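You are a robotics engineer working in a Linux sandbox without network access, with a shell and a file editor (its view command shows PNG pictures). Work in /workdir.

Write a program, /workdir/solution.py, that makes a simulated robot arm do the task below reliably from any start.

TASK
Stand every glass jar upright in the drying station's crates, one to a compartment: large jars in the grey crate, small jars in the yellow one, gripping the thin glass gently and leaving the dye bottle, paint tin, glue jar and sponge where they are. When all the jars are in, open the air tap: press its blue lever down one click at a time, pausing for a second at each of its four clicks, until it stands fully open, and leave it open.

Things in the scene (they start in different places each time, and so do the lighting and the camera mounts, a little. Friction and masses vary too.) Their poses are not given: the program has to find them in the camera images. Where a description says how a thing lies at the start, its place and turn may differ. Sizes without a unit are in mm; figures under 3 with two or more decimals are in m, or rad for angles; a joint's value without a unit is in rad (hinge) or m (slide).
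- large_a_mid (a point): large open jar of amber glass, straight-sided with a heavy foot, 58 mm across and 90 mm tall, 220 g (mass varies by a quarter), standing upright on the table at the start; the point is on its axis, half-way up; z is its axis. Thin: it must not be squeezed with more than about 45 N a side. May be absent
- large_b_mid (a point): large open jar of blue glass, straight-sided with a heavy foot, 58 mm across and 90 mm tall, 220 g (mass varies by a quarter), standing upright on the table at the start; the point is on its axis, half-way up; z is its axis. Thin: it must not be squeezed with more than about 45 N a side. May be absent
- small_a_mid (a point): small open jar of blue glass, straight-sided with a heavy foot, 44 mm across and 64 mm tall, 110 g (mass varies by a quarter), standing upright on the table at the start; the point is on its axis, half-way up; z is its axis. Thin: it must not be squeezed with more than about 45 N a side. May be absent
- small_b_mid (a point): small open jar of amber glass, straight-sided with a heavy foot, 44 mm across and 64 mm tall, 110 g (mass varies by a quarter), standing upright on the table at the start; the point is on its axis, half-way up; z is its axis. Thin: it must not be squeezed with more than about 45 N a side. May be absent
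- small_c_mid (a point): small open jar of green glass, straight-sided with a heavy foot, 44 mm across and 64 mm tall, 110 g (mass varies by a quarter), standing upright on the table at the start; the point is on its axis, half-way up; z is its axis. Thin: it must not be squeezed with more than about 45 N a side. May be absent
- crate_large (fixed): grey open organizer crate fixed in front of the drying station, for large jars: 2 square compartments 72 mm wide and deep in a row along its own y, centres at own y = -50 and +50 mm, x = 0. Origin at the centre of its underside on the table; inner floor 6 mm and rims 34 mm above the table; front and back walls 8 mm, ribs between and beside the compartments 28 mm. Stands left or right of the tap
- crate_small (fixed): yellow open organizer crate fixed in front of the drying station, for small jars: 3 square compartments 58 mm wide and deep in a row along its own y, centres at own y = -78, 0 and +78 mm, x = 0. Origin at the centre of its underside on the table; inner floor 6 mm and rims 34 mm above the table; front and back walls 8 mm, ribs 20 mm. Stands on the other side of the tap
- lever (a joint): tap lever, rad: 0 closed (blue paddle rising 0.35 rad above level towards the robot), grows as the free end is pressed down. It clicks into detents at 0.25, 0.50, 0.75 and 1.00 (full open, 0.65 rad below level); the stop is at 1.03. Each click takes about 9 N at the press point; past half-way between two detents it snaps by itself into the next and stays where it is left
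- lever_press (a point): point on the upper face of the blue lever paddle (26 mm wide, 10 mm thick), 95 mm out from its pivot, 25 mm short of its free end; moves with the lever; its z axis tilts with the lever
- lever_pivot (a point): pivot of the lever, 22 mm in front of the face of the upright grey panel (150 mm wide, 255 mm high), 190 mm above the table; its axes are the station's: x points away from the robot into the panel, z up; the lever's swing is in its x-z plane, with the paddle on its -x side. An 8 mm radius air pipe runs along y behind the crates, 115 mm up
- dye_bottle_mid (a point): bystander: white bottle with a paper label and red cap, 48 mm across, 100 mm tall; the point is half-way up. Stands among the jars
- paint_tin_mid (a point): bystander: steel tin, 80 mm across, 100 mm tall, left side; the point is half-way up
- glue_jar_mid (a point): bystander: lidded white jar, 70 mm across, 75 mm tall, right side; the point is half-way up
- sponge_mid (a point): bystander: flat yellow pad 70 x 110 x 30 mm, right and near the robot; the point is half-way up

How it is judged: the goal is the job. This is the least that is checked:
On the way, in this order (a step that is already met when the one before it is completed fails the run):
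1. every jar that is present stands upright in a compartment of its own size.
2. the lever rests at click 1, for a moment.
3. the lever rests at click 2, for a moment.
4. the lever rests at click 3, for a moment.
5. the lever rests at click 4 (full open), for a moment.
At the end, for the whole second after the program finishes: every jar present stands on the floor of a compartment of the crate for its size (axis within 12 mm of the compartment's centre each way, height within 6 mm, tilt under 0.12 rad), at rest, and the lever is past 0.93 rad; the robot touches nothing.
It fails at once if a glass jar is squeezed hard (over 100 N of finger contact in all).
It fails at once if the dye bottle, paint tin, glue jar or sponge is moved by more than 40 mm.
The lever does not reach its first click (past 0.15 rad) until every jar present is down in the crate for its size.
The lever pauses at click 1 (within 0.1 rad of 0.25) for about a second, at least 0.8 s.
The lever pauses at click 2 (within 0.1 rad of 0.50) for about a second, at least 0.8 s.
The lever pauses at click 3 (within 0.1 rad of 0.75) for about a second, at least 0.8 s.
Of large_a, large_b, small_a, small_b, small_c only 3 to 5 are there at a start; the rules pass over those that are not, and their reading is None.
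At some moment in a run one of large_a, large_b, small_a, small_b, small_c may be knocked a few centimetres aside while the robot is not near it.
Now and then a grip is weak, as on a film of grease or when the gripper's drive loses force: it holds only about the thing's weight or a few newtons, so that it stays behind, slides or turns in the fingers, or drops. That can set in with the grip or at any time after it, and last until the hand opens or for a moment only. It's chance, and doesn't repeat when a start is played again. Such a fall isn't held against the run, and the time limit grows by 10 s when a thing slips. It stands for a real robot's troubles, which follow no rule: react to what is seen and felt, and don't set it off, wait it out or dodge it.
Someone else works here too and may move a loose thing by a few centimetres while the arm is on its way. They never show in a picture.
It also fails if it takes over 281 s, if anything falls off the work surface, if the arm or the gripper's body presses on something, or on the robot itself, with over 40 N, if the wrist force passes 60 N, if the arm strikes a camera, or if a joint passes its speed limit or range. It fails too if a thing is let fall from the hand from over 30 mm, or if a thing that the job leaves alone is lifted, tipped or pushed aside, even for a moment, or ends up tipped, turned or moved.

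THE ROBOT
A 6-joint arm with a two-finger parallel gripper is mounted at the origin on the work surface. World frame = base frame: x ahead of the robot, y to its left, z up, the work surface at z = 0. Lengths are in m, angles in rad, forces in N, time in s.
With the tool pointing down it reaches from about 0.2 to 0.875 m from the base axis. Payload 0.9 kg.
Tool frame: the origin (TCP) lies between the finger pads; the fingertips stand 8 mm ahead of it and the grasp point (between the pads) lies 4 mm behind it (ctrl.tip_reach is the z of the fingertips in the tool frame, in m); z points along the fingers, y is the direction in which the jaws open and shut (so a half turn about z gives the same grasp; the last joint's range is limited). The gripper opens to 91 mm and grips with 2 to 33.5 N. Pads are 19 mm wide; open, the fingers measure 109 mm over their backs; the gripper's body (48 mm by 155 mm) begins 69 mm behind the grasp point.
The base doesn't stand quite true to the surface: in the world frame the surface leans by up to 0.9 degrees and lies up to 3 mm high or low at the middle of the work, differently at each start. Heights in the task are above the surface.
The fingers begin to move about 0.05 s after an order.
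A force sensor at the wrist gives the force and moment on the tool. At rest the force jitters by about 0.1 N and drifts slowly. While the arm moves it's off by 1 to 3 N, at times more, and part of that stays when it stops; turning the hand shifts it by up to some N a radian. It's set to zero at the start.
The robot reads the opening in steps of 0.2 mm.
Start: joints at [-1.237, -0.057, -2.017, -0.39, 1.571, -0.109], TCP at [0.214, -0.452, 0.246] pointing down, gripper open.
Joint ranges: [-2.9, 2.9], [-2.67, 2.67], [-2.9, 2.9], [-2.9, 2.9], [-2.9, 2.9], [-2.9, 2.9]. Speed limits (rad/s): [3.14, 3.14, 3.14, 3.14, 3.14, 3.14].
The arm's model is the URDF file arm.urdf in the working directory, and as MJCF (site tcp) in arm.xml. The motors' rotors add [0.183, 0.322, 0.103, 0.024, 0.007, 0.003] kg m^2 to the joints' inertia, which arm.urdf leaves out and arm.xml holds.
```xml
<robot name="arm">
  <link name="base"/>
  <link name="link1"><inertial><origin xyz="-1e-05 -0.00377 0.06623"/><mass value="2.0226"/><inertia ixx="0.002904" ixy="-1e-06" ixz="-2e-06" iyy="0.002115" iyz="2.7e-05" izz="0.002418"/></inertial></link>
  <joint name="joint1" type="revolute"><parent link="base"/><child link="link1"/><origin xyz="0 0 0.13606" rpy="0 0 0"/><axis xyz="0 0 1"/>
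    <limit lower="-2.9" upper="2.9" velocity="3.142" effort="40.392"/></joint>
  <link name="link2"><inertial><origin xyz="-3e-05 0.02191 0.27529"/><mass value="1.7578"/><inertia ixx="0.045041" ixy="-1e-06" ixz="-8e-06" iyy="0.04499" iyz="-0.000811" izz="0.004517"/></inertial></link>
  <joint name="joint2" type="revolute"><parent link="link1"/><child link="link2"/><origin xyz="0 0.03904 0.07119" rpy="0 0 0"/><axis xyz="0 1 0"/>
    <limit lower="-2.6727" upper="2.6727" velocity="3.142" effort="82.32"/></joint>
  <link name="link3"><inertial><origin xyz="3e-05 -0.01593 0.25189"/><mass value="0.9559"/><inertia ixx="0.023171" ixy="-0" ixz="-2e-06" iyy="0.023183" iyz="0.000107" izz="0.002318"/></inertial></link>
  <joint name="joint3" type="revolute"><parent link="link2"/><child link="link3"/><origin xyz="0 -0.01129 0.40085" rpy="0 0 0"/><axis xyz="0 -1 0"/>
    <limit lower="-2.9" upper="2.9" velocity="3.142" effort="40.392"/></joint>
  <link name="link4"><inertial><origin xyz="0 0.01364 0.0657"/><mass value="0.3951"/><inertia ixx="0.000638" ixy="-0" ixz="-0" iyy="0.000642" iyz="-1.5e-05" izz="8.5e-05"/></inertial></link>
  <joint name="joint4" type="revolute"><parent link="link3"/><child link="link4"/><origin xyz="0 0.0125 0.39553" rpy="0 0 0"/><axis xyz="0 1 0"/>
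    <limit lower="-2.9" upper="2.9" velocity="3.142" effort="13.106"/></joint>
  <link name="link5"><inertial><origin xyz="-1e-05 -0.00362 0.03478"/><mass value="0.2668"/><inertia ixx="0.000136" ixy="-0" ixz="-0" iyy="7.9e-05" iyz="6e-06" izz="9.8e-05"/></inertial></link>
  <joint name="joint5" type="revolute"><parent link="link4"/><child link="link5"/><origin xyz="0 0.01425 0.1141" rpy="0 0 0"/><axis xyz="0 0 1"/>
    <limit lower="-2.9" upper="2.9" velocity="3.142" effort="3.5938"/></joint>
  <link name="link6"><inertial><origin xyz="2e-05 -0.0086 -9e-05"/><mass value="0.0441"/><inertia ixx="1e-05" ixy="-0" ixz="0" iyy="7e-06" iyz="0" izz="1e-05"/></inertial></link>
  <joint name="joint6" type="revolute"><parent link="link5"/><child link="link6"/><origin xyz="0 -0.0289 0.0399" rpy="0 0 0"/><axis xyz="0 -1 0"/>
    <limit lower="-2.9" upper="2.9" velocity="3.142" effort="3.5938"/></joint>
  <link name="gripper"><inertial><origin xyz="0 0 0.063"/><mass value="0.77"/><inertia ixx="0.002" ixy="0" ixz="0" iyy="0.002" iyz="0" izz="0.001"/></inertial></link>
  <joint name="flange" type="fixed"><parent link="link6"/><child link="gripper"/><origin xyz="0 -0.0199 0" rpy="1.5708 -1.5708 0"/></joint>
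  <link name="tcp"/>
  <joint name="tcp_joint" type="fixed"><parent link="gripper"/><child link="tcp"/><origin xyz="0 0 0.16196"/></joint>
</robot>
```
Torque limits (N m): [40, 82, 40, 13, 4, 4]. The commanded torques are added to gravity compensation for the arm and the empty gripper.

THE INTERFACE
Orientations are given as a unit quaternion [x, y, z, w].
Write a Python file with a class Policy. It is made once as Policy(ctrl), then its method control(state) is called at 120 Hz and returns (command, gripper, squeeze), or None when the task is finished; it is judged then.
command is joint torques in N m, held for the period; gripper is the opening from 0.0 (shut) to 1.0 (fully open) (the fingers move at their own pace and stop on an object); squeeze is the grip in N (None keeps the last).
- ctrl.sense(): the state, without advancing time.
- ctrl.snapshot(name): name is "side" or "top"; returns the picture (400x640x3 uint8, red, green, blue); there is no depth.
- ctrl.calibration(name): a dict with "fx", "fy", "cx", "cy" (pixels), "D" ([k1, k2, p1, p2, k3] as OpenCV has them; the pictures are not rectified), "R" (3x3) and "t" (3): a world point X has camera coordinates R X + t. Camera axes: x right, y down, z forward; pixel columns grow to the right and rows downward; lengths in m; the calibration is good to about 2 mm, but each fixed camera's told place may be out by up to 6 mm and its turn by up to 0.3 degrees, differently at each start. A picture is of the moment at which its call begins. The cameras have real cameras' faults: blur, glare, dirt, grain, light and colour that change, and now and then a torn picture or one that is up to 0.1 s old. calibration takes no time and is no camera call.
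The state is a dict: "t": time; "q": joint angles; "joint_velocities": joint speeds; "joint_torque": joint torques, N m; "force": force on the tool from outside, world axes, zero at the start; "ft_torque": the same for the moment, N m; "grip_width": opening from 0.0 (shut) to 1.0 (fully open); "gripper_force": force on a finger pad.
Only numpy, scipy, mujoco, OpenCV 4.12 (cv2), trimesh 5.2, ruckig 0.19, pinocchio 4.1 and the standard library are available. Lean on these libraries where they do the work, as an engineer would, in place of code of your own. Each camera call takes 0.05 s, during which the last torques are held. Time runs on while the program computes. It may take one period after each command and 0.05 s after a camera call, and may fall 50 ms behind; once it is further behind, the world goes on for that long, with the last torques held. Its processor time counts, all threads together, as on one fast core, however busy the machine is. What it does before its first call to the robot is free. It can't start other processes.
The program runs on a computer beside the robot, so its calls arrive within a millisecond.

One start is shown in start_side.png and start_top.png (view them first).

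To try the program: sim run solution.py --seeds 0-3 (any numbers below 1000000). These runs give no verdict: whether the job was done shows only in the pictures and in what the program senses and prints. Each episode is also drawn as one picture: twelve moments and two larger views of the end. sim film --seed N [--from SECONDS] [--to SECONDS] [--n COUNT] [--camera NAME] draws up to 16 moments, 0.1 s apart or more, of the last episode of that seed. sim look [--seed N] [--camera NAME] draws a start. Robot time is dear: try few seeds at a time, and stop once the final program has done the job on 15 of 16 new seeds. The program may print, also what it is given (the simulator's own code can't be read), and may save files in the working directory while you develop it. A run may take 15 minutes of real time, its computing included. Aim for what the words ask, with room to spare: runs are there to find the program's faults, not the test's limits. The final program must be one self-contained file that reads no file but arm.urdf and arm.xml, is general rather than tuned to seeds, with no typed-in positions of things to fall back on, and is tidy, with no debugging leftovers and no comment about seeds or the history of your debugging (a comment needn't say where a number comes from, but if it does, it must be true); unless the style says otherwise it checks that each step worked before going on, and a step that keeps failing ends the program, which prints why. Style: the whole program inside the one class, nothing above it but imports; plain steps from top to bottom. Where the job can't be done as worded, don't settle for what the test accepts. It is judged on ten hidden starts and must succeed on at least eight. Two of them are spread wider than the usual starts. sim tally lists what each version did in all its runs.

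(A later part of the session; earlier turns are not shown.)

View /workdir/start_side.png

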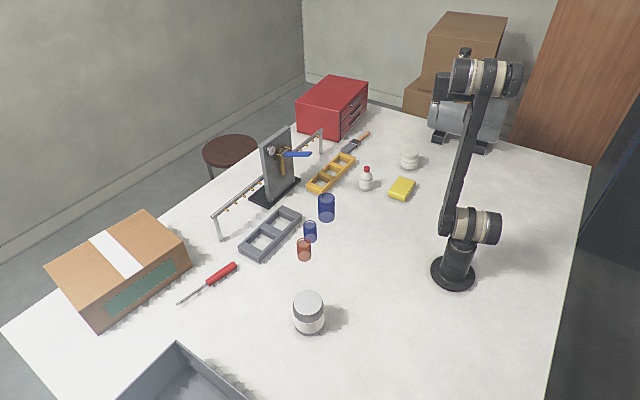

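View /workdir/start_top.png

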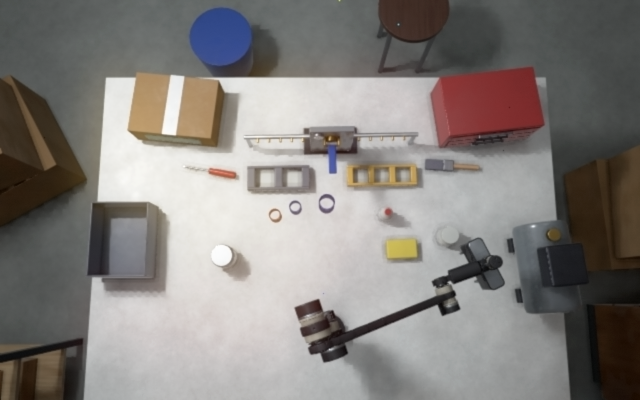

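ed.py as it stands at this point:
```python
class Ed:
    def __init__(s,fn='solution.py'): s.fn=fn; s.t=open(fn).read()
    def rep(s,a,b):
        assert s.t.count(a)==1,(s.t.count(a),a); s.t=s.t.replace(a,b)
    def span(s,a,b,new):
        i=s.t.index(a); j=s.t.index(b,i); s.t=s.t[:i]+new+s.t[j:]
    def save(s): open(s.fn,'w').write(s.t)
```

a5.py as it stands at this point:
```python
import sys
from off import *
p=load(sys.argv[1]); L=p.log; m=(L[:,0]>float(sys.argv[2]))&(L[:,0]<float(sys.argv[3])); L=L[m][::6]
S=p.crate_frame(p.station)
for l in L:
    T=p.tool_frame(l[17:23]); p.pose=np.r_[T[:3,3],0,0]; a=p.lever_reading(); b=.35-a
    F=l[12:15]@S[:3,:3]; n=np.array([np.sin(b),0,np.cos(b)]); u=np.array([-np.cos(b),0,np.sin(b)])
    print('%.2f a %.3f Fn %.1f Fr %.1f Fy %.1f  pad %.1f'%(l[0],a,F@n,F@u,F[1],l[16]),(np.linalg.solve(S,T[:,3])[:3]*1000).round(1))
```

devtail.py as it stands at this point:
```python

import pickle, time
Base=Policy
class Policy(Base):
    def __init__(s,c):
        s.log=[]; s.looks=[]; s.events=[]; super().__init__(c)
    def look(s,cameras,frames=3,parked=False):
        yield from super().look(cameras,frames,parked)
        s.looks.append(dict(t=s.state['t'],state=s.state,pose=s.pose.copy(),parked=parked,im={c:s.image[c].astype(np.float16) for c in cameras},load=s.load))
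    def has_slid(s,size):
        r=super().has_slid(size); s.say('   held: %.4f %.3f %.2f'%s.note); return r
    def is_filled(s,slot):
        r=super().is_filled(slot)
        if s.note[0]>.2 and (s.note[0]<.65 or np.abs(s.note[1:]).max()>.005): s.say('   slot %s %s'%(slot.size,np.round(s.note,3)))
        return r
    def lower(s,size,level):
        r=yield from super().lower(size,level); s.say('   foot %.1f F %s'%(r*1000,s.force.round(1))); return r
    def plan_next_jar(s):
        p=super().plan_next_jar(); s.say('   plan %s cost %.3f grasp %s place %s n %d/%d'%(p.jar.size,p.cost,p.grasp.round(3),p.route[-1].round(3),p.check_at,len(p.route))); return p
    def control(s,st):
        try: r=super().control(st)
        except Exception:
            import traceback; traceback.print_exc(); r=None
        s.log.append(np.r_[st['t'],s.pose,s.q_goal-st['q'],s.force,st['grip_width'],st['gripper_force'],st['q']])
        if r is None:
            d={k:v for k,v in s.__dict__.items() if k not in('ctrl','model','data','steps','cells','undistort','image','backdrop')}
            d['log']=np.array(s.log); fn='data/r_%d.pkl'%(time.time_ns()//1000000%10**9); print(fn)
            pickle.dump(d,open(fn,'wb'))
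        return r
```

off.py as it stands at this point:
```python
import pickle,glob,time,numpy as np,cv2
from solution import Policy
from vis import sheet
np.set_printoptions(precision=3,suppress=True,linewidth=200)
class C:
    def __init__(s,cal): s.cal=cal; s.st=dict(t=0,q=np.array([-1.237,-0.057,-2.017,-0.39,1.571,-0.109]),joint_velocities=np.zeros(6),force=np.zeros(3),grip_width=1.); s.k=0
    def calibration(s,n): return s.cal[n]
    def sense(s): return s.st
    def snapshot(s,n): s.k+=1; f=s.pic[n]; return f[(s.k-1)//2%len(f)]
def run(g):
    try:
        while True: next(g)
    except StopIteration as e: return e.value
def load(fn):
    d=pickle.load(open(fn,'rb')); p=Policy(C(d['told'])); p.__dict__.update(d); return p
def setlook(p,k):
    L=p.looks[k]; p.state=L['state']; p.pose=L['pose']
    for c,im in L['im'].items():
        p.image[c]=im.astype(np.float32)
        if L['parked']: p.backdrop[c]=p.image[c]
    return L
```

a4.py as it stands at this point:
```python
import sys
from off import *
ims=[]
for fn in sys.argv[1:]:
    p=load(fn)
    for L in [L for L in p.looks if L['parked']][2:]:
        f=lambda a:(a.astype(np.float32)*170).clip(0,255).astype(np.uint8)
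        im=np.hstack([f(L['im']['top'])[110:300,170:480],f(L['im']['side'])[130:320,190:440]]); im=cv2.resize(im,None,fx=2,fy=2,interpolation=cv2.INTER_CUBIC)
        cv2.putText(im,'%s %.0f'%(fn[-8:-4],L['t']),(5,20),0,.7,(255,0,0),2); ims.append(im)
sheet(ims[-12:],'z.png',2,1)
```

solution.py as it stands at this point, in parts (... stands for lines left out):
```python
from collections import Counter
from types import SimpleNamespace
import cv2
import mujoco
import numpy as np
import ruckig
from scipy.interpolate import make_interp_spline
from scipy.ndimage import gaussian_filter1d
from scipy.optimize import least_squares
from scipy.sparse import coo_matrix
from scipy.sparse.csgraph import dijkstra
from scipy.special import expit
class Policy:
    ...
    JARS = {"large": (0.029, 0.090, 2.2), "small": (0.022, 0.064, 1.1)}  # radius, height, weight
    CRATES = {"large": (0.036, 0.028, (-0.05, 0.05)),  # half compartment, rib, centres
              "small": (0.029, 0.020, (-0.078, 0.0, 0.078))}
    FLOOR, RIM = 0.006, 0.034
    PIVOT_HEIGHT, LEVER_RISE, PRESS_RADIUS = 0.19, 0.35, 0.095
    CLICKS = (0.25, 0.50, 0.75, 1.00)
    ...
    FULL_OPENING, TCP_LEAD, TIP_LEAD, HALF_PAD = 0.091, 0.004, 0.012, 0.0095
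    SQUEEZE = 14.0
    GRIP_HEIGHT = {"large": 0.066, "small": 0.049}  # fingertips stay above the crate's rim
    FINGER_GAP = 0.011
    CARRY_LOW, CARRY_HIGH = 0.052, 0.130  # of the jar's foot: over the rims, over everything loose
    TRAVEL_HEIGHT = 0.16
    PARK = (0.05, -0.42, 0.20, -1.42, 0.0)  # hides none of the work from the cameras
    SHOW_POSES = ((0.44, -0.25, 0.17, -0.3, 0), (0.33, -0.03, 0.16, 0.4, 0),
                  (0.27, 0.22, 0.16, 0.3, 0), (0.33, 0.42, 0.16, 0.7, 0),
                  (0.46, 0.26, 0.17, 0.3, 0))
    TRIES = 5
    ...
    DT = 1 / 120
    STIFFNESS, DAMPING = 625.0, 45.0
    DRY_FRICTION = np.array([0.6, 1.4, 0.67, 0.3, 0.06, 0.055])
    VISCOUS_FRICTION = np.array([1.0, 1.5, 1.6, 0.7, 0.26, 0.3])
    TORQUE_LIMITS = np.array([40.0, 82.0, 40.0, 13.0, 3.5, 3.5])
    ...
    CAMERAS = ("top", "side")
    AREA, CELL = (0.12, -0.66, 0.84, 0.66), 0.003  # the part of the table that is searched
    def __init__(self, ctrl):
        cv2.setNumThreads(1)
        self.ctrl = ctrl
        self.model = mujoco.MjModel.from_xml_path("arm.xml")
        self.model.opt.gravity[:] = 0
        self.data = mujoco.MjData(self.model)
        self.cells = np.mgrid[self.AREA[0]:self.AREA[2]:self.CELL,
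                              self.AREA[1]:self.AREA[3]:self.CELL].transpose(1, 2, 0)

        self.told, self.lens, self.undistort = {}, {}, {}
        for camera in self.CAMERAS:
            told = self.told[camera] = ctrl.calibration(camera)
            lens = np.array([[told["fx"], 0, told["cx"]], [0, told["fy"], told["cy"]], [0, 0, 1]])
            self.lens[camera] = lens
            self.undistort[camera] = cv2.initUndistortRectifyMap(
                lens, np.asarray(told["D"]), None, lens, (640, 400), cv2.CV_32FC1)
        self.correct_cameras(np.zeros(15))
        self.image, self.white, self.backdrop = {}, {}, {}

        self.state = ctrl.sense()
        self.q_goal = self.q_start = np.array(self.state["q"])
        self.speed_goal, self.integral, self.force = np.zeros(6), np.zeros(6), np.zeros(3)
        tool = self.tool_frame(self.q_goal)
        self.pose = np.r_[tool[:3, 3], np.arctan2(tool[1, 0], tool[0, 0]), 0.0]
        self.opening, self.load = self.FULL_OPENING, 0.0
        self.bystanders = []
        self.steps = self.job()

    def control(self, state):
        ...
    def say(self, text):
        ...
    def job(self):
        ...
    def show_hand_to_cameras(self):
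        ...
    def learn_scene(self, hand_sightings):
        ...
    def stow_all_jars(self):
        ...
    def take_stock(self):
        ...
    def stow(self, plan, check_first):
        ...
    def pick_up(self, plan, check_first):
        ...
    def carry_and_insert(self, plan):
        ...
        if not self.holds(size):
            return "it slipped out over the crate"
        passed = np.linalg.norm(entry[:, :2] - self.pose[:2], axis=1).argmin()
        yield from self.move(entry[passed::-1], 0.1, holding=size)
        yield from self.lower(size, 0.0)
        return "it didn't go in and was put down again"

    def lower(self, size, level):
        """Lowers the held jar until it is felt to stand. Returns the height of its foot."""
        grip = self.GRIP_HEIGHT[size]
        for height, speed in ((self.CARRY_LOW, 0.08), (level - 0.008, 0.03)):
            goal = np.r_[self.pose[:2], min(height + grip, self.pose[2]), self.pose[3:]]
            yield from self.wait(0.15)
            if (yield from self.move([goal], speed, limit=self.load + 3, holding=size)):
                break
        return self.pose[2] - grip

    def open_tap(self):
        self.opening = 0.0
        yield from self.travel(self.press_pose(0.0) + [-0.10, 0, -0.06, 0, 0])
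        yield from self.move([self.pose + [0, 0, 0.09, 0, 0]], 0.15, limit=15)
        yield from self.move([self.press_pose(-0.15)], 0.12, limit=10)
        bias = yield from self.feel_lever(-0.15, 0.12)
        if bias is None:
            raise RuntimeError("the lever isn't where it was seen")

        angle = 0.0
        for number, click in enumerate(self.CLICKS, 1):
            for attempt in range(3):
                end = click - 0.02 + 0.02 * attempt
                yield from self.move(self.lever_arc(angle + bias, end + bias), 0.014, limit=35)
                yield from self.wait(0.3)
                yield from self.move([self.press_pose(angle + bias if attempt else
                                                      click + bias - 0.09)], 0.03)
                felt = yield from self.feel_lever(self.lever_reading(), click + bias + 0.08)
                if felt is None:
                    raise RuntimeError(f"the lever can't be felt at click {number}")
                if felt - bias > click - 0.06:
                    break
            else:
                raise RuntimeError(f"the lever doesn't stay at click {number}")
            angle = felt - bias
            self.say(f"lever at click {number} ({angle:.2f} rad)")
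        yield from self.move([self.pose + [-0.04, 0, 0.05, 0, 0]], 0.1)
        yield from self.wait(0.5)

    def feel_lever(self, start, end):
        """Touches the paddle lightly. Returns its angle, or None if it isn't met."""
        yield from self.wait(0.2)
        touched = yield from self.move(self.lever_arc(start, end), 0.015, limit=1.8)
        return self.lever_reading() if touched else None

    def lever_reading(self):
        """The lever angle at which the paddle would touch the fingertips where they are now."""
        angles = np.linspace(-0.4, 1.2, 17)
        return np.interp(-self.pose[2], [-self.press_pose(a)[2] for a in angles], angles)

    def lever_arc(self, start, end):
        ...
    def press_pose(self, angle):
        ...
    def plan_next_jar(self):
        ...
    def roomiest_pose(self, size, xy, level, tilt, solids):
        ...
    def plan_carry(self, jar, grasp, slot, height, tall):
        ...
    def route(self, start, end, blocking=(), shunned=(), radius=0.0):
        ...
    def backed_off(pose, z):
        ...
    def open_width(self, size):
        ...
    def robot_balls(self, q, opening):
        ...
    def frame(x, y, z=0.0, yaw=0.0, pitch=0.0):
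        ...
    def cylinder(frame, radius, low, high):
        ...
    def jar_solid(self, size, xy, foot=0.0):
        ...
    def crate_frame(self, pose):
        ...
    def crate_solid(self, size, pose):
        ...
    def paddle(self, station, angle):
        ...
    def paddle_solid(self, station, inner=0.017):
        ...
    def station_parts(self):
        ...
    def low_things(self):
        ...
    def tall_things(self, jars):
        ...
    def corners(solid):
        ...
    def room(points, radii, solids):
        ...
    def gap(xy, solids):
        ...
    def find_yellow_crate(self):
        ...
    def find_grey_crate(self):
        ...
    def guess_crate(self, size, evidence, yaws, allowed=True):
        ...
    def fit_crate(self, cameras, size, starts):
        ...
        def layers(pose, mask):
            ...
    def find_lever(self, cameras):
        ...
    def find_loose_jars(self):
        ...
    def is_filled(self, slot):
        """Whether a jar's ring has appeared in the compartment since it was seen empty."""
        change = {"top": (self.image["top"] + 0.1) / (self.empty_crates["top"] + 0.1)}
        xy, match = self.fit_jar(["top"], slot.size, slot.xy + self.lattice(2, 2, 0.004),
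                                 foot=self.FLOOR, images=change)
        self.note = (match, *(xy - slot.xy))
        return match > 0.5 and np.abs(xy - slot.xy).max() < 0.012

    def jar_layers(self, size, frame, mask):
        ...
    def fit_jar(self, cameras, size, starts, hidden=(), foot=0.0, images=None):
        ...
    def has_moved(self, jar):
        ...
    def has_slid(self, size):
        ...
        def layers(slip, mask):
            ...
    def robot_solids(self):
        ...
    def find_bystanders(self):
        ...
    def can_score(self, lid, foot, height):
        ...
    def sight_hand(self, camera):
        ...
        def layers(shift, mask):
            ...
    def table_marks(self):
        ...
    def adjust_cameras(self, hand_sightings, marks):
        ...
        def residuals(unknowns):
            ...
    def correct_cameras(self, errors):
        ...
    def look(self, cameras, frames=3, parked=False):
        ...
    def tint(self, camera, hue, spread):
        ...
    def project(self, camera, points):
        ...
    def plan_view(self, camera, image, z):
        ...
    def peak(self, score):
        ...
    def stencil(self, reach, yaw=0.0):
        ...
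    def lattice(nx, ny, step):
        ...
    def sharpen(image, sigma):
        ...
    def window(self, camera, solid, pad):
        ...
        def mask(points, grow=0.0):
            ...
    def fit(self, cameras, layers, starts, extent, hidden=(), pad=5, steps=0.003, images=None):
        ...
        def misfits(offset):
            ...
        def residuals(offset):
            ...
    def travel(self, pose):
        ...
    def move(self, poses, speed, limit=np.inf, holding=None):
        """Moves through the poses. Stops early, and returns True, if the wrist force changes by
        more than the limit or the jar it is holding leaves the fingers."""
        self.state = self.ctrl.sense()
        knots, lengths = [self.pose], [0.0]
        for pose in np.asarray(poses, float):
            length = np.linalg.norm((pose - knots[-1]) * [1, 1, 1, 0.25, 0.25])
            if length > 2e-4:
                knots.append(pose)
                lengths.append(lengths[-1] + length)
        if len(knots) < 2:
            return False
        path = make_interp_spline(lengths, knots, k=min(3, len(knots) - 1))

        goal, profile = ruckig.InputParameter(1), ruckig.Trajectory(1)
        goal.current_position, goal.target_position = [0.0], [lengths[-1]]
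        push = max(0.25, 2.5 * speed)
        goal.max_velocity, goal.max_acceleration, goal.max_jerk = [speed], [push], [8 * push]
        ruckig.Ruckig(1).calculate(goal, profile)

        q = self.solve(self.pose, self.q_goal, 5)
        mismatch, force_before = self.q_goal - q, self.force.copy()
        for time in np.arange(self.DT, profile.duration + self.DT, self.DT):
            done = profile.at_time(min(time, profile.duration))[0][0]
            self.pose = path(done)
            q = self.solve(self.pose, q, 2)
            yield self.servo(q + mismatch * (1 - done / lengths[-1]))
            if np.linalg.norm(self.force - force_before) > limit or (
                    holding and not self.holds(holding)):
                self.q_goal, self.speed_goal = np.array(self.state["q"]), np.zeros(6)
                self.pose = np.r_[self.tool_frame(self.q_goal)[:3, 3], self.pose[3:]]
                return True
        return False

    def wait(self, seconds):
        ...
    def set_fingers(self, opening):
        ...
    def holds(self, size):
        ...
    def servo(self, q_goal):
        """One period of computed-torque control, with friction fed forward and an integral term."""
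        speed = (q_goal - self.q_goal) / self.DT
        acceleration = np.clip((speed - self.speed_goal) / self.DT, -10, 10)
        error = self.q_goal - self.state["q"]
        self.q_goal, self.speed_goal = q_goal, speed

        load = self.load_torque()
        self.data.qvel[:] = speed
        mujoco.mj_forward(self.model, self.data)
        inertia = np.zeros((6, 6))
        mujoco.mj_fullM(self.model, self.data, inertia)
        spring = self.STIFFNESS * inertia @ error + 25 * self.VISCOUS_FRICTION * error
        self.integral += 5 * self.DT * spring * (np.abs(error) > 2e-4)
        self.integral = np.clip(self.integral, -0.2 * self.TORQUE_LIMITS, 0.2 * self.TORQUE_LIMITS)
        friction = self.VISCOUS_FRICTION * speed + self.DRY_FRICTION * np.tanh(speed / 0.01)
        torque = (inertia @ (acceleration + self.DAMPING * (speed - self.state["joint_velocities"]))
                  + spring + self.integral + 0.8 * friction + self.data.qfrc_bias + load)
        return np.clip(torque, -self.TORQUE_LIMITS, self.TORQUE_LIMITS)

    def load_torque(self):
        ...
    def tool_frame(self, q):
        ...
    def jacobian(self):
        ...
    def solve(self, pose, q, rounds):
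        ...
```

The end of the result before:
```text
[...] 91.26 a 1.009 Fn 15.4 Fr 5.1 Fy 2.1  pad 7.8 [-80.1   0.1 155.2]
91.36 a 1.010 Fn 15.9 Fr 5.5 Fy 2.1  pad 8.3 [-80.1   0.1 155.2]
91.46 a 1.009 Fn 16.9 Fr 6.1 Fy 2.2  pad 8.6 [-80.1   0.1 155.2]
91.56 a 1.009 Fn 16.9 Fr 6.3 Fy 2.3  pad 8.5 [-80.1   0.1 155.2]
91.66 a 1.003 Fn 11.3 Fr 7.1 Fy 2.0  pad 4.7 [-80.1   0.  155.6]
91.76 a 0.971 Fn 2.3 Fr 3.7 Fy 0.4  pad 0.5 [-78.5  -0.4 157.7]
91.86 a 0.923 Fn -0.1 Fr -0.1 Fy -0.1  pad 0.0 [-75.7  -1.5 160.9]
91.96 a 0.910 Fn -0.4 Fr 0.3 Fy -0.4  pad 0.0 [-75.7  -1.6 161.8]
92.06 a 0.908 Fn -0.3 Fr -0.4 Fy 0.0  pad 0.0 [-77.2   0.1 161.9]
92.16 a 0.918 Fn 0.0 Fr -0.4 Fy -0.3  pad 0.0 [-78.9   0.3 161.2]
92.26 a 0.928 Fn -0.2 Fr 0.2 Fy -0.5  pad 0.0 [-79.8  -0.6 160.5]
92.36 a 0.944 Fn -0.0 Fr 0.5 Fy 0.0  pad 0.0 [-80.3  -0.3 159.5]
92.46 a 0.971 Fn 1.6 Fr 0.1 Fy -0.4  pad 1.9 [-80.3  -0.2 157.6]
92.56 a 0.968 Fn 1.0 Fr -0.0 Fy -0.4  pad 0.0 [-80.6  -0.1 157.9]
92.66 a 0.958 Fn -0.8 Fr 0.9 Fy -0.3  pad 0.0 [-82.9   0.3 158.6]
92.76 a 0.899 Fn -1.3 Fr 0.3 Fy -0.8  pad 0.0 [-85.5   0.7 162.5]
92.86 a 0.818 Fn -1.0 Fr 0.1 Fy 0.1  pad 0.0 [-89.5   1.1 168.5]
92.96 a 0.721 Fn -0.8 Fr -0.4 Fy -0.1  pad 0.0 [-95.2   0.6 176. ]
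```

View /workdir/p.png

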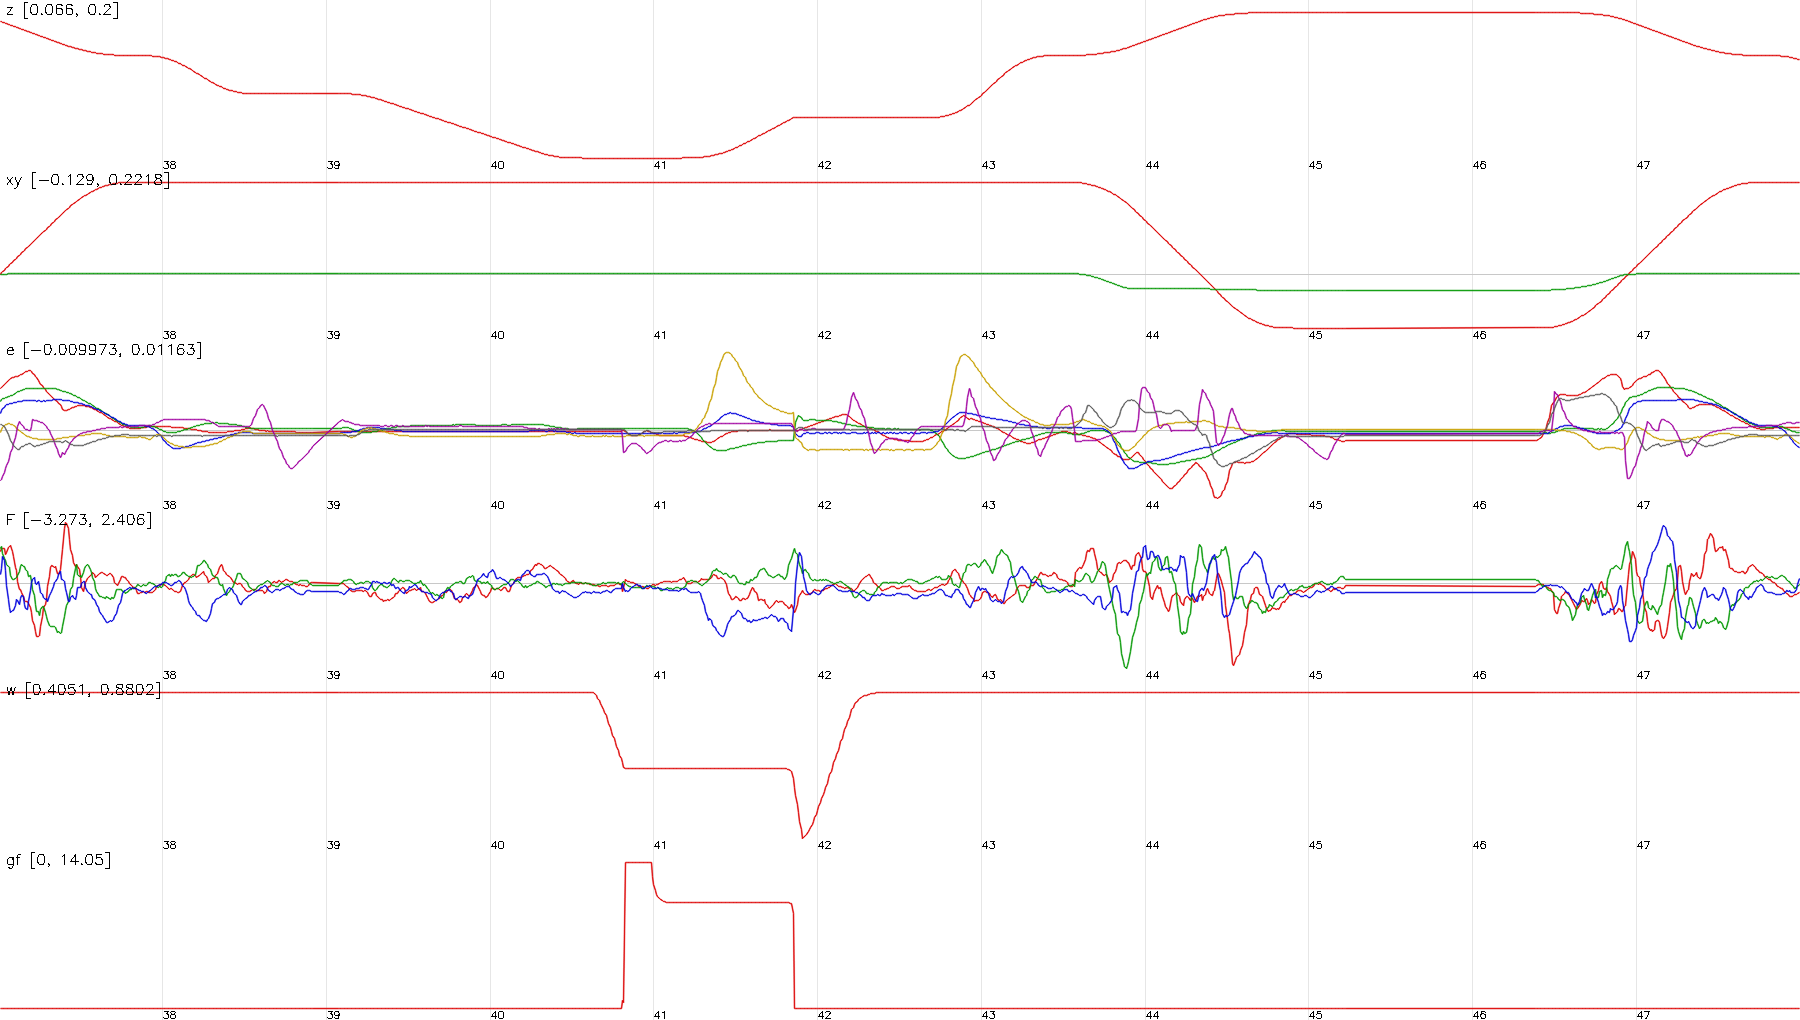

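```bash
cd /workdir; python - <<'E'
from ed import Ed
e=Ed()
e.span("        angle = 0.0\n        for number","    def lever_reading",'''        for number, click in enumerate(self.CLICKS, 1):
            angle = yield from self.press_to(click + bias)
            self.say(f"lever at click {number} ({angle - bias:.2f} rad)")
        yield from self.move([self.pose + [-0.04, 0, 0.05, 0, 0]], 0.1)
        yield from self.wait(0.5)

    def press_to(self, click):
        """Presses the lever into the click, lets it rest for a second, and feels that it stayed."""
        for _ in range(self.TRIES):
            integral, self.bracing = self.integral.copy(), True
            yield from self.move(self.lever_arc(self.lever_reading(), click - 0.025), 0.016, limit=35)
            self.stop_here()
            self.integral, self.bracing = integral, False
            yield from self.move([self.press_pose(self.lever_reading() - 0.025)], 0.02)
            yield from self.wait(0.2)
            angle = yield from self.feel_lever(self.lever_reading(), click + 0.1)
            if angle is None:
                raise RuntimeError("the lever can't be felt where it should have clicked")
            if angle > click - 0.09:
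                return angle
        raise RuntimeError("the lever doesn't go into its next click")

    def feel_lever(self, start, end):
        """Touches the paddle lightly. Returns its angle, or None if it isn't met."""
        yield from self.wait(0.2)
        touched = yield from self.move(self.lever_arc(start, end), 0.015, limit=1.8)
        return self.lever_reading() if touched else None

''')
e.rep("""                self.q_goal, self.speed_goal = np.array(self.state["q"]), np.zeros(6)
                self.pose = np.r_[self.tool_frame(self.q_goal)[:3, 3], self.pose[3:]]
                return True
        return False
""","""                self.stop_here()
                return True
        return False

    def stop_here(self):
        self.q_goal, self.speed_goal = np.array(self.state["q"]), np.zeros(6)
        self.pose = np.r_[self.tool_frame(self.q_goal)[:3, 3], self.pose[3:]]
""")
e.rep("""        load = self.load_torque()
""","""        load = self.load_torque()
        if self.bracing:
            # Answering most of the felt force keeps the hand on its path against the stiff lever.
            load = load - 0.8 * np.clip(self.force, -20, 20) @ self.jacobian()[:3]
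""")
e.rep("self.opening, self.load = self.FULL_OPENING, 0.0","self.opening, self.load, self.bracing = self.FULL_OPENING, 0.0, False")
e.rep("match > 0.5 and np.abs(xy - slot","match > 0.4 and np.abs(xy - slot")
e.save()
e=Ed('devtail.py')
e.rep("im={c:s.image[c].astype(np.float16) for c in cameras}","im={c:(s.image[c]*160).round().clip(0,255).astype(np.uint8) for c in cameras}")
e.rep("'image','backdrop')","'image','backdrop','white')")
e.rep("    def lower(","""    def open_tap(s):
        yield from super().open_tap()
        yield from s.move([s.pose+[-.12,-.1,0,0,0]],.2)
        yield from s.look(['side','top'])
        im=s.image['side']; blue=((im[..., 2] - im[..., :2].max(2)) / (im.sum(2) + 0.5)).clip(0)[...,None]
        sol=lambda a:(s.paddle(s.station,a)[0]@s.frame(-.0685,0),.0515,.013,0,-.005,.005)
        s.say('   seen lever %s %.2f'%s.fit(['side'],lambda x,m:[m(s.corners(sol(x[0])))],np.arange(.7,1.15,.05)[:,None],sol(.95),pad=8,steps=.03,images={'side':blue}))
    def lower(""")
e.save()
e=Ed('off.py'); e.rep("im.astype(np.float32)","im.astype(np.float32)/(160 if im.dtype==np.uint8 else 1)"); e.save()
e=Ed('a4.py'); e.rep("(a.astype(np.float32)*170)","(a.astype(np.float32)*(1 if a.dtype==np.uint8 else 170))"); e.save()
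E
cat > droptail.py <<'E'

Base2=Policy
class Policy(Base2):
    def __init__(s,c):
        s.n=0; s.drop=None; s.rng=np.random.default_rng(time.time_ns()); super().__init__(c)
    def carry_and_insert(s,plan):
        s.n+=1
        s.drop=plan.route[int(s.rng.uniform(.25,1)*len(plan.route)),:2] if s.n%2 and s.state['t']<150 else None
        r=yield from super().carry_and_insert(plan); s.drop=None; return r
    def control(s,st):
        if s.drop is not None and np.linalg.norm(s.pose[:2]-s.drop)<.006:
            s.drop=None; s.opening=s.FULL_OPENING*(st['grip_width']+.12); s.say('   DROP at %s gap %.3f'%(s.pose.round(3),s.gap(s.pose[:2],s.low_things())))
        return super().control(st)
E
cat solution.py devtail.py droptail.py > drop.py; time sim run drop.py --seeds 51-54 | grep -v "plan \|held\|foot"
```

```text
seed 51: ran (34.54 s, 5.42 s of it while the program computed)
  peaks (forces smoothed over 0.04 s; joint_speed as a share of its limit): {'wrist_N': 2.52, 'joint_speed': 0.52}
  printed:
      16.0 s  jars found: large, small, small, small, large
      26.2 s     DROP at [ 0.502 -0.219  0.101 -0.413  0.   ] gap 0.082
      32.8 s  stopped: a small jar can't be found
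    data/r_226336332.pkl
seed 52: ran (139.28 s, 8.74 s of it while the program computed)
  peaks (forces smoothed over 0.04 s; joint_speed as a share of its limit): {'wrist_N': 32.38, 'joint_speed': 0.52}; upsets: ['large_a knocked at 20.8 s']
  printed:
      16.0 s  jars found: large, small, small
      26.3 s  small jar: something has been moved
      35.1 s     DROP at [0.521 0.128 0.101 0.068 0.   ] gap 0.094
      39.8 s  small jar: it slipped out on the way
      56.9 s  small jar: stowed
      65.3 s     DROP at [ 0.435 -0.08   0.101 -0.145  0.   ] gap 0.149
      69.5 s  small jar: it slipped out on the way
      88.3 s  small jar: stowed
      96.6 s     DROP at [ 0.495 -0.134  0.118 -0.153  0.   ] gap 0.082
     100.8 s  large jar: it slipped out on the way
     116.7 s  large jar: stowed
     126.5 s  lever at click 1 (0.24 rad)
     129.2 s  lever at click 2 (0.49 rad)
     131.7 s  lever at click 3 (0.73 rad)
     134.4 s  lever at click 4 (0.99 rad)
     138.0 s     seen lever [0.9811258] 0.35
     138.0 s  done
    data/r_226437479.pkl
seed 53: ran (177.0 s, 11.92 s of it while the program computed)
  peaks (forces smoothed over 0.04 s; joint_speed as a share of its limit): {'wrist_N': 32.27, 'joint_speed': 0.52}; upsets: ['small_b knocked at 46.3 s']
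  printed:
      16.0 s  jars found: large, small, small, small
      28.0 s     DROP at [0.439 0.134 0.118 0.349 0.   ] gap 0.132
      32.6 s  large jar: it slipped out on the way
      50.0 s  large jar: stowed
      58.2 s     DROP at [ 0.548 -0.152  0.101 -0.185  0.   ] gap 0.070
      62.5 s  small jar: it slipped out on the way
      78.8 s  small jar: stowed
      88.7 s     DROP at [ 0.504 -0.107  0.101 -0.017  0.   ] gap 0.109
      93.0 s  small jar: it slipped out on the way
     110.0 s  small jar: stowed
     121.4 s     DROP at [ 0.521 -0.123  0.101  0.581  0.   ] gap 0.093
     126.0 s  small jar: it slipped out on the way
     137.1 s  small jar: it slipped out while being lifted
     154.4 s  small jar: stowed
     164.2 s  lever at click 1 (0.24 rad)
     166.9 s  lever at click 2 (0.48 rad)
     169.5 s  lever at click 3 (0.72 rad)
     172.1 s  lever at click 4 (0.98 rad)
     175.7 s     seen lever [0.94586766] 0.42
     175.7 s  done
    data/r_226482557.pkl
seed 54: ran (138.97 s, 9.43 s of it while the program computed)
  peaks (forces smoothed over 0.04 s; joint_speed as a share of its limit): {'wrist_N': 4.31, 'joint_speed': 0.52}; upsets: ['large_a was moved 30 mm at 3.2 s', 'large_a knocked at 27.0 s']
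  printed:
      16.0 s  jars found: large, small, large, small, small
      27.9 s     DROP at [ 0.449 -0.214  0.101 -0.351  0.   ] gap 0.114
      31.9 s     slot small [ 0.212  0.002 -0.004]
      31.9 s  small jar: it slipped out on the way
      47.9 s     slot small [ 0.227  0.002 -0.005]
      47.9 s  small jar: stowed
      60.2 s  small jar: it slipped out while being lifted
      70.8 s     DROP at [ 0.395 -0.151  0.101  0.029  0.   ] gap 0.103
      74.9 s  small jar: it slipped out on the way
      91.1 s  small jar: stowed
      99.2 s     DROP at [ 0.357 -0.06   0.118 -0.112  0.   ] gap 0.165
     103.2 s  large jar: it slipped out on the way
     123.2 s  large jar: stowed
     133.0 s     DROP at [ 0.257 -0.033  0.101  0.224  0.   ] gap 0.168
     137.2 s  small jar: it slipped out on the way
     137.2 s  stopped: there is no room for the fingers around the jars that are left
    data/r_226435535.pkl
seed 51 drawn, picture: /workdir/pics/film_62_51.png
seed 52 drawn, picture: /workdir/pics/film_62_52.png
seed 53 drawn, picture: /workdir/pics/film_62_53.png
seed 54 drawn, picture: /workdir/pics/film_62_54.png
4 run

real	3m26.078s
user	0m0.035s
sys	0m0.007s
```

```bash
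cd /workdir; python a4.py data/r_226435535.pkl data/r_226336332.pkl;  python a5.py data/r_226482557.pkl 161 172.5 | awk 'NR%2==0' | cut -c1-42 | pr -2 -t -w100
```

View /workdir/z.png

```text
161.06 a -0.016 Fn -0.5 Fr 0.1 Fy -0.1	pa	  166.86 a 0.486 Fn -0.3 Fr 0.3 Fy 0.1	pad
161.16 a -0.002 Fn -0.3 Fr 0.1 Fy 0.3  pad	  166.96 a 0.502 Fn 1.8 Fr 0.7 Fy 0.4  pad 1
161.26 a 0.013 Fn -0.5 Fr 0.2 Fy 0.4  pad	  167.06 a 0.504 Fn 1.9 Fr 0.6 Fy 0.2  pad 1
161.36 a 0.020 Fn 0.7 Fr 0.5 Fy 0.2  pad 0	  167.16 a 0.512 Fn 6.5 Fr 1.6 Fy 0.1  pad 4
161.46 a 0.021 Fn 1.2 Fr 0.6 Fy 0.2  pad 0	  167.26 a 0.527 Fn 13.6 Fr 4.8 Fy 1.0	pad
161.56 a 0.025 Fn 2.8 Fr 1.1 Fy 0.2  pad 2	  167.36 a 0.547 Fn 22.2 Fr 8.2 Fy 1.3	pad
161.66 a 0.033 Fn 6.0 Fr 3.0 Fy 0.4  pad 3	  167.46 a 0.568 Fn 25.1 Fr 10.8 Fy 1.6	 pad
161.76 a 0.044 Fn 9.7 Fr 4.9 Fy 0.3  pad 5	  167.56 a 0.591 Fn 28.4 Fr 14.1 Fy 2.3	 pad
161.86 a 0.058 Fn 13.9 Fr 6.6 Fy -0.7  pad	  167.66 a 0.618 Fn 28.6 Fr 14.6 Fy 2.5	 pad
161.96 a 0.072 Fn 15.7 Fr 5.2 Fy -0.6  pad	  167.76 a 0.650 Fn 26.6 Fr 13.3 Fy 2.5	 pad
162.06 a 0.090 Fn 18.8 Fr 4.7 Fy -0.5  pad	  167.86 a 0.686 Fn 24.0 Fr 11.1 Fy 2.1	 pad
162.16 a 0.111 Fn 20.5 Fr 3.1 Fy -0.4  pad	  167.96 a 0.707 Fn 11.2 Fr 8.2 Fy 1.4	pad
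162.26 a 0.136 Fn 22.0 Fr 3.9 Fy 0.5  pad	  168.06 a 0.691 Fn 0.9 Fr 2.0 Fy -0.5	pad
162.36 a 0.167 Fn 19.7 Fr 3.9 Fy 0.1  pad	  168.16 a 0.697 Fn 0.0 Fr 0.5 Fy 0.1  pad 0
162.46 a 0.203 Fn 18.6 Fr 5.0 Fy -0.4  pad	  168.26 a 0.717 Fn 0.7 Fr 0.4 Fy 1.1  pad 1
162.56 a 0.225 Fn 8.7 Fr 0.3 Fy -2.2  pad	  168.36 a 0.727 Fn 3.5 Fr -1.2 Fy 0.9	pad
162.66 a 0.229 Fn 1.3 Fr -0.1 Fy -0.2  pad	  168.46 a 0.734 Fn 2.8 Fr -2.1 Fy 0.6	pad
162.76 a 0.217 Fn -0.2 Fr 0.0 Fy 1.0  pad	  168.56 a 0.734 Fn 0.2 Fr -0.5 Fy -0.0	 pad
162.86 a 0.222 Fn -0.1 Fr -0.3 Fy 0.6  pad	  168.66 a 0.725 Fn -0.4 Fr 0.5 Fy 0.1	pad
162.96 a 0.238 Fn -0.6 Fr 0.2 Fy 0.6  pad	  168.76 a 0.720 Fn 0.2 Fr 0.3 Fy 0.4  pad 0
163.06 a 0.238 Fn -0.3 Fr 0.1 Fy 0.3  pad	  168.86 a 0.720 Fn -0.4 Fr 0.3 Fy 0.6	pad
163.16 a 0.235 Fn -0.3 Fr 0.1 Fy 0.1  pad	  168.96 a 0.719 Fn -0.4 Fr 0.2 Fy 0.3	pad
163.26 a 0.223 Fn -0.3 Fr -0.2 Fy 0.2  pad	  169.06 a 0.715 Fn -0.5 Fr 0.3 Fy 0.2	pad
163.36 a 0.216 Fn -0.4 Fr -0.2 Fy 0.3  pad	  169.16 a 0.714 Fn -0.4 Fr 0.3 Fy 0.1	pad
163.46 a 0.216 Fn -0.4 Fr 0.1 Fy 0.3  pad	  169.26 a 0.713 Fn -0.3 Fr 0.2 Fy 0.4	pad
163.56 a 0.213 Fn -0.4 Fr 0.1 Fy 0.3  pad	  169.36 a 0.713 Fn -0.2 Fr 0.3 Fy 0.4	pad
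163.66 a 0.209 Fn -0.2 Fr 0.2 Fy 0.4  pad	  169.46 a 0.729 Fn -0.2 Fr 0.4 Fy 0.0	pad
163.76 a 0.209 Fn -0.4 Fr 0.2 Fy 0.2  pad	  169.56 a 0.743 Fn 2.2 Fr 1.1 Fy 0.4  pad 1
163.86 a 0.209 Fn -0.5 Fr -0.0 Fy 0.1  pad	  169.66 a 0.745 Fn 2.2 Fr 1.3 Fy 0.4  pad 1
163.96 a 0.215 Fn -0.1 Fr 0.1 Fy 0.1  pad	  169.76 a 0.755 Fn 7.8 Fr 2.9 Fy 1.2  pad 5
164.06 a 0.229 Fn -0.1 Fr -0.1 Fy -0.2	pa	  169.86 a 0.772 Fn 15.7 Fr 4.5 Fy 1.5	pad
164.16 a 0.249 Fn -0.3 Fr -0.3 Fy -0.1	pa	  169.96 a 0.794 Fn 23.7 Fr 5.6 Fy 2.0	pad
164.26 a 0.260 Fn 1.3 Fr 1.3 Fy 0.1  pad 1	  170.06 a 0.818 Fn 28.2 Fr 6.9 Fy 2.1	pad
164.36 a 0.262 Fn 1.3 Fr 1.3 Fy 0.0  pad 1	  170.16 a 0.844 Fn 29.3 Fr 8.0 Fy 2.3	pad
164.46 a 0.269 Fn 5.0 Fr 3.2 Fy 0.5  pad 3	  170.26 a 0.873 Fn 28.4 Fr 7.2 Fy 2.2	pad
164.56 a 0.282 Fn 11.4 Fr 6.9 Fy 1.1  pad	  170.36 a 0.902 Fn 22.5 Fr 5.5 Fy 1.9	pad
164.66 a 0.299 Fn 17.2 Fr 10.1 Fy 2.1  pad	  170.46 a 0.927 Fn 13.7 Fr 5.0 Fy 0.7	pad
164.76 a 0.319 Fn 20.0 Fr 11.5 Fy 3.2  pad	  170.56 a 0.942 Fn 7.0 Fr 4.6 Fy -1.2	pad
164.86 a 0.340 Fn 22.2 Fr 13.1 Fy 3.5  pad	  170.66 a 0.940 Fn 3.4 Fr 2.4 Fy -1.4	pad
164.96 a 0.361 Fn 22.7 Fr 15.4 Fy 4.9  pad	  170.76 a 0.952 Fn 3.4 Fr 2.9 Fy -1.1	pad
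165.06 a 0.384 Fn 21.8 Fr 16.1 Fy 5.0  pad	  170.86 a 0.966 Fn 6.7 Fr 2.9 Fy -0.7	pad
165.16 a 0.411 Fn 21.1 Fr 16.6 Fy 5.1  pad	  170.96 a 0.983 Fn 10.8 Fr 2.6 Fy 0.1	pad
165.26 a 0.439 Fn 15.0 Fr 12.7 Fy 4.2  pad	  171.06 a 0.990 Fn 8.2 Fr 0.8 Fy 0.4  pad 3
165.36 a 0.444 Fn 1.7 Fr 2.0 Fy 0.8  pad 0	  171.16 a 0.986 Fn 2.4 Fr 1.2 Fy 0.5  pad 0
165.46 a 0.450 Fn -0.3 Fr 0.1 Fy 0.6  pad	  171.26 a 0.972 Fn 0.4 Fr 0.7 Fy 0.1  pad 0
165.56 a 0.464 Fn -0.9 Fr -0.4 Fy 0.4  pad	  171.36 a 0.965 Fn 0.1 Fr 0.5 Fy 0.2  pad 0
165.66 a 0.474 Fn 0.4 Fr -0.5 Fy 0.2  pad	  171.46 a 0.966 Fn -0.2 Fr 0.5 Fy 0.1	pad
165.76 a 0.481 Fn 1.3 Fr -1.2 Fy 0.1  pad	  171.56 a 0.966 Fn -0.3 Fr 0.3 Fy -0.0	 pad
165.86 a 0.486 Fn 0.4 Fr -0.4 Fy 0.0  pad	  171.66 a 0.966 Fn -0.1 Fr 0.2 Fy -0.1	 pad
165.96 a 0.484 Fn -0.4 Fr 0.1 Fy 0.1  pad	  171.76 a 0.966 Fn -0.3 Fr 0.3 Fy 0.1	pad
166.06 a 0.473 Fn -0.3 Fr -0.1 Fy 0.0  pad	  171.86 a 0.966 Fn -0.3 Fr 0.2 Fy 0.1	pad
166.16 a 0.472 Fn -0.3 Fr 0.1 Fy 0.2  pad	  171.96 a 0.966 Fn -0.3 Fr 0.4 Fy 0.0	pad
166.26 a 0.467 Fn -0.6 Fr 0.1 Fy 0.3  pad	  172.06 a 0.990 Fn -0.2 Fr 0.7 Fy 0.1	pad
166.36 a 0.463 Fn -0.6 Fr 0.1 Fy 0.4  pad	  172.16 a 1.003 Fn 2.9 Fr 0.3 Fy 0.3  pad 1
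166.46 a 0.460 Fn -0.5 Fr 0.0 Fy 0.3  pad	  172.26 a 0.997 Fn 0.4 Fr 0.5 Fy 0.1  pad 0
166.56 a 0.459 Fn -0.4 Fr 0.1 Fy 0.1  pad	  172.36 a 0.963 Fn -0.2 Fr 0.5 Fy 0.5	pad
166.66 a 0.459 Fn -0.3 Fr 0.1 Fy 0.2  pad	  172.46 a 0.894 Fn -1.0 Fr 0.4 Fy 0.9	pad
166.76 a 0.462 Fn -0.1 Fr -0.0 Fy 0.3  pad
```

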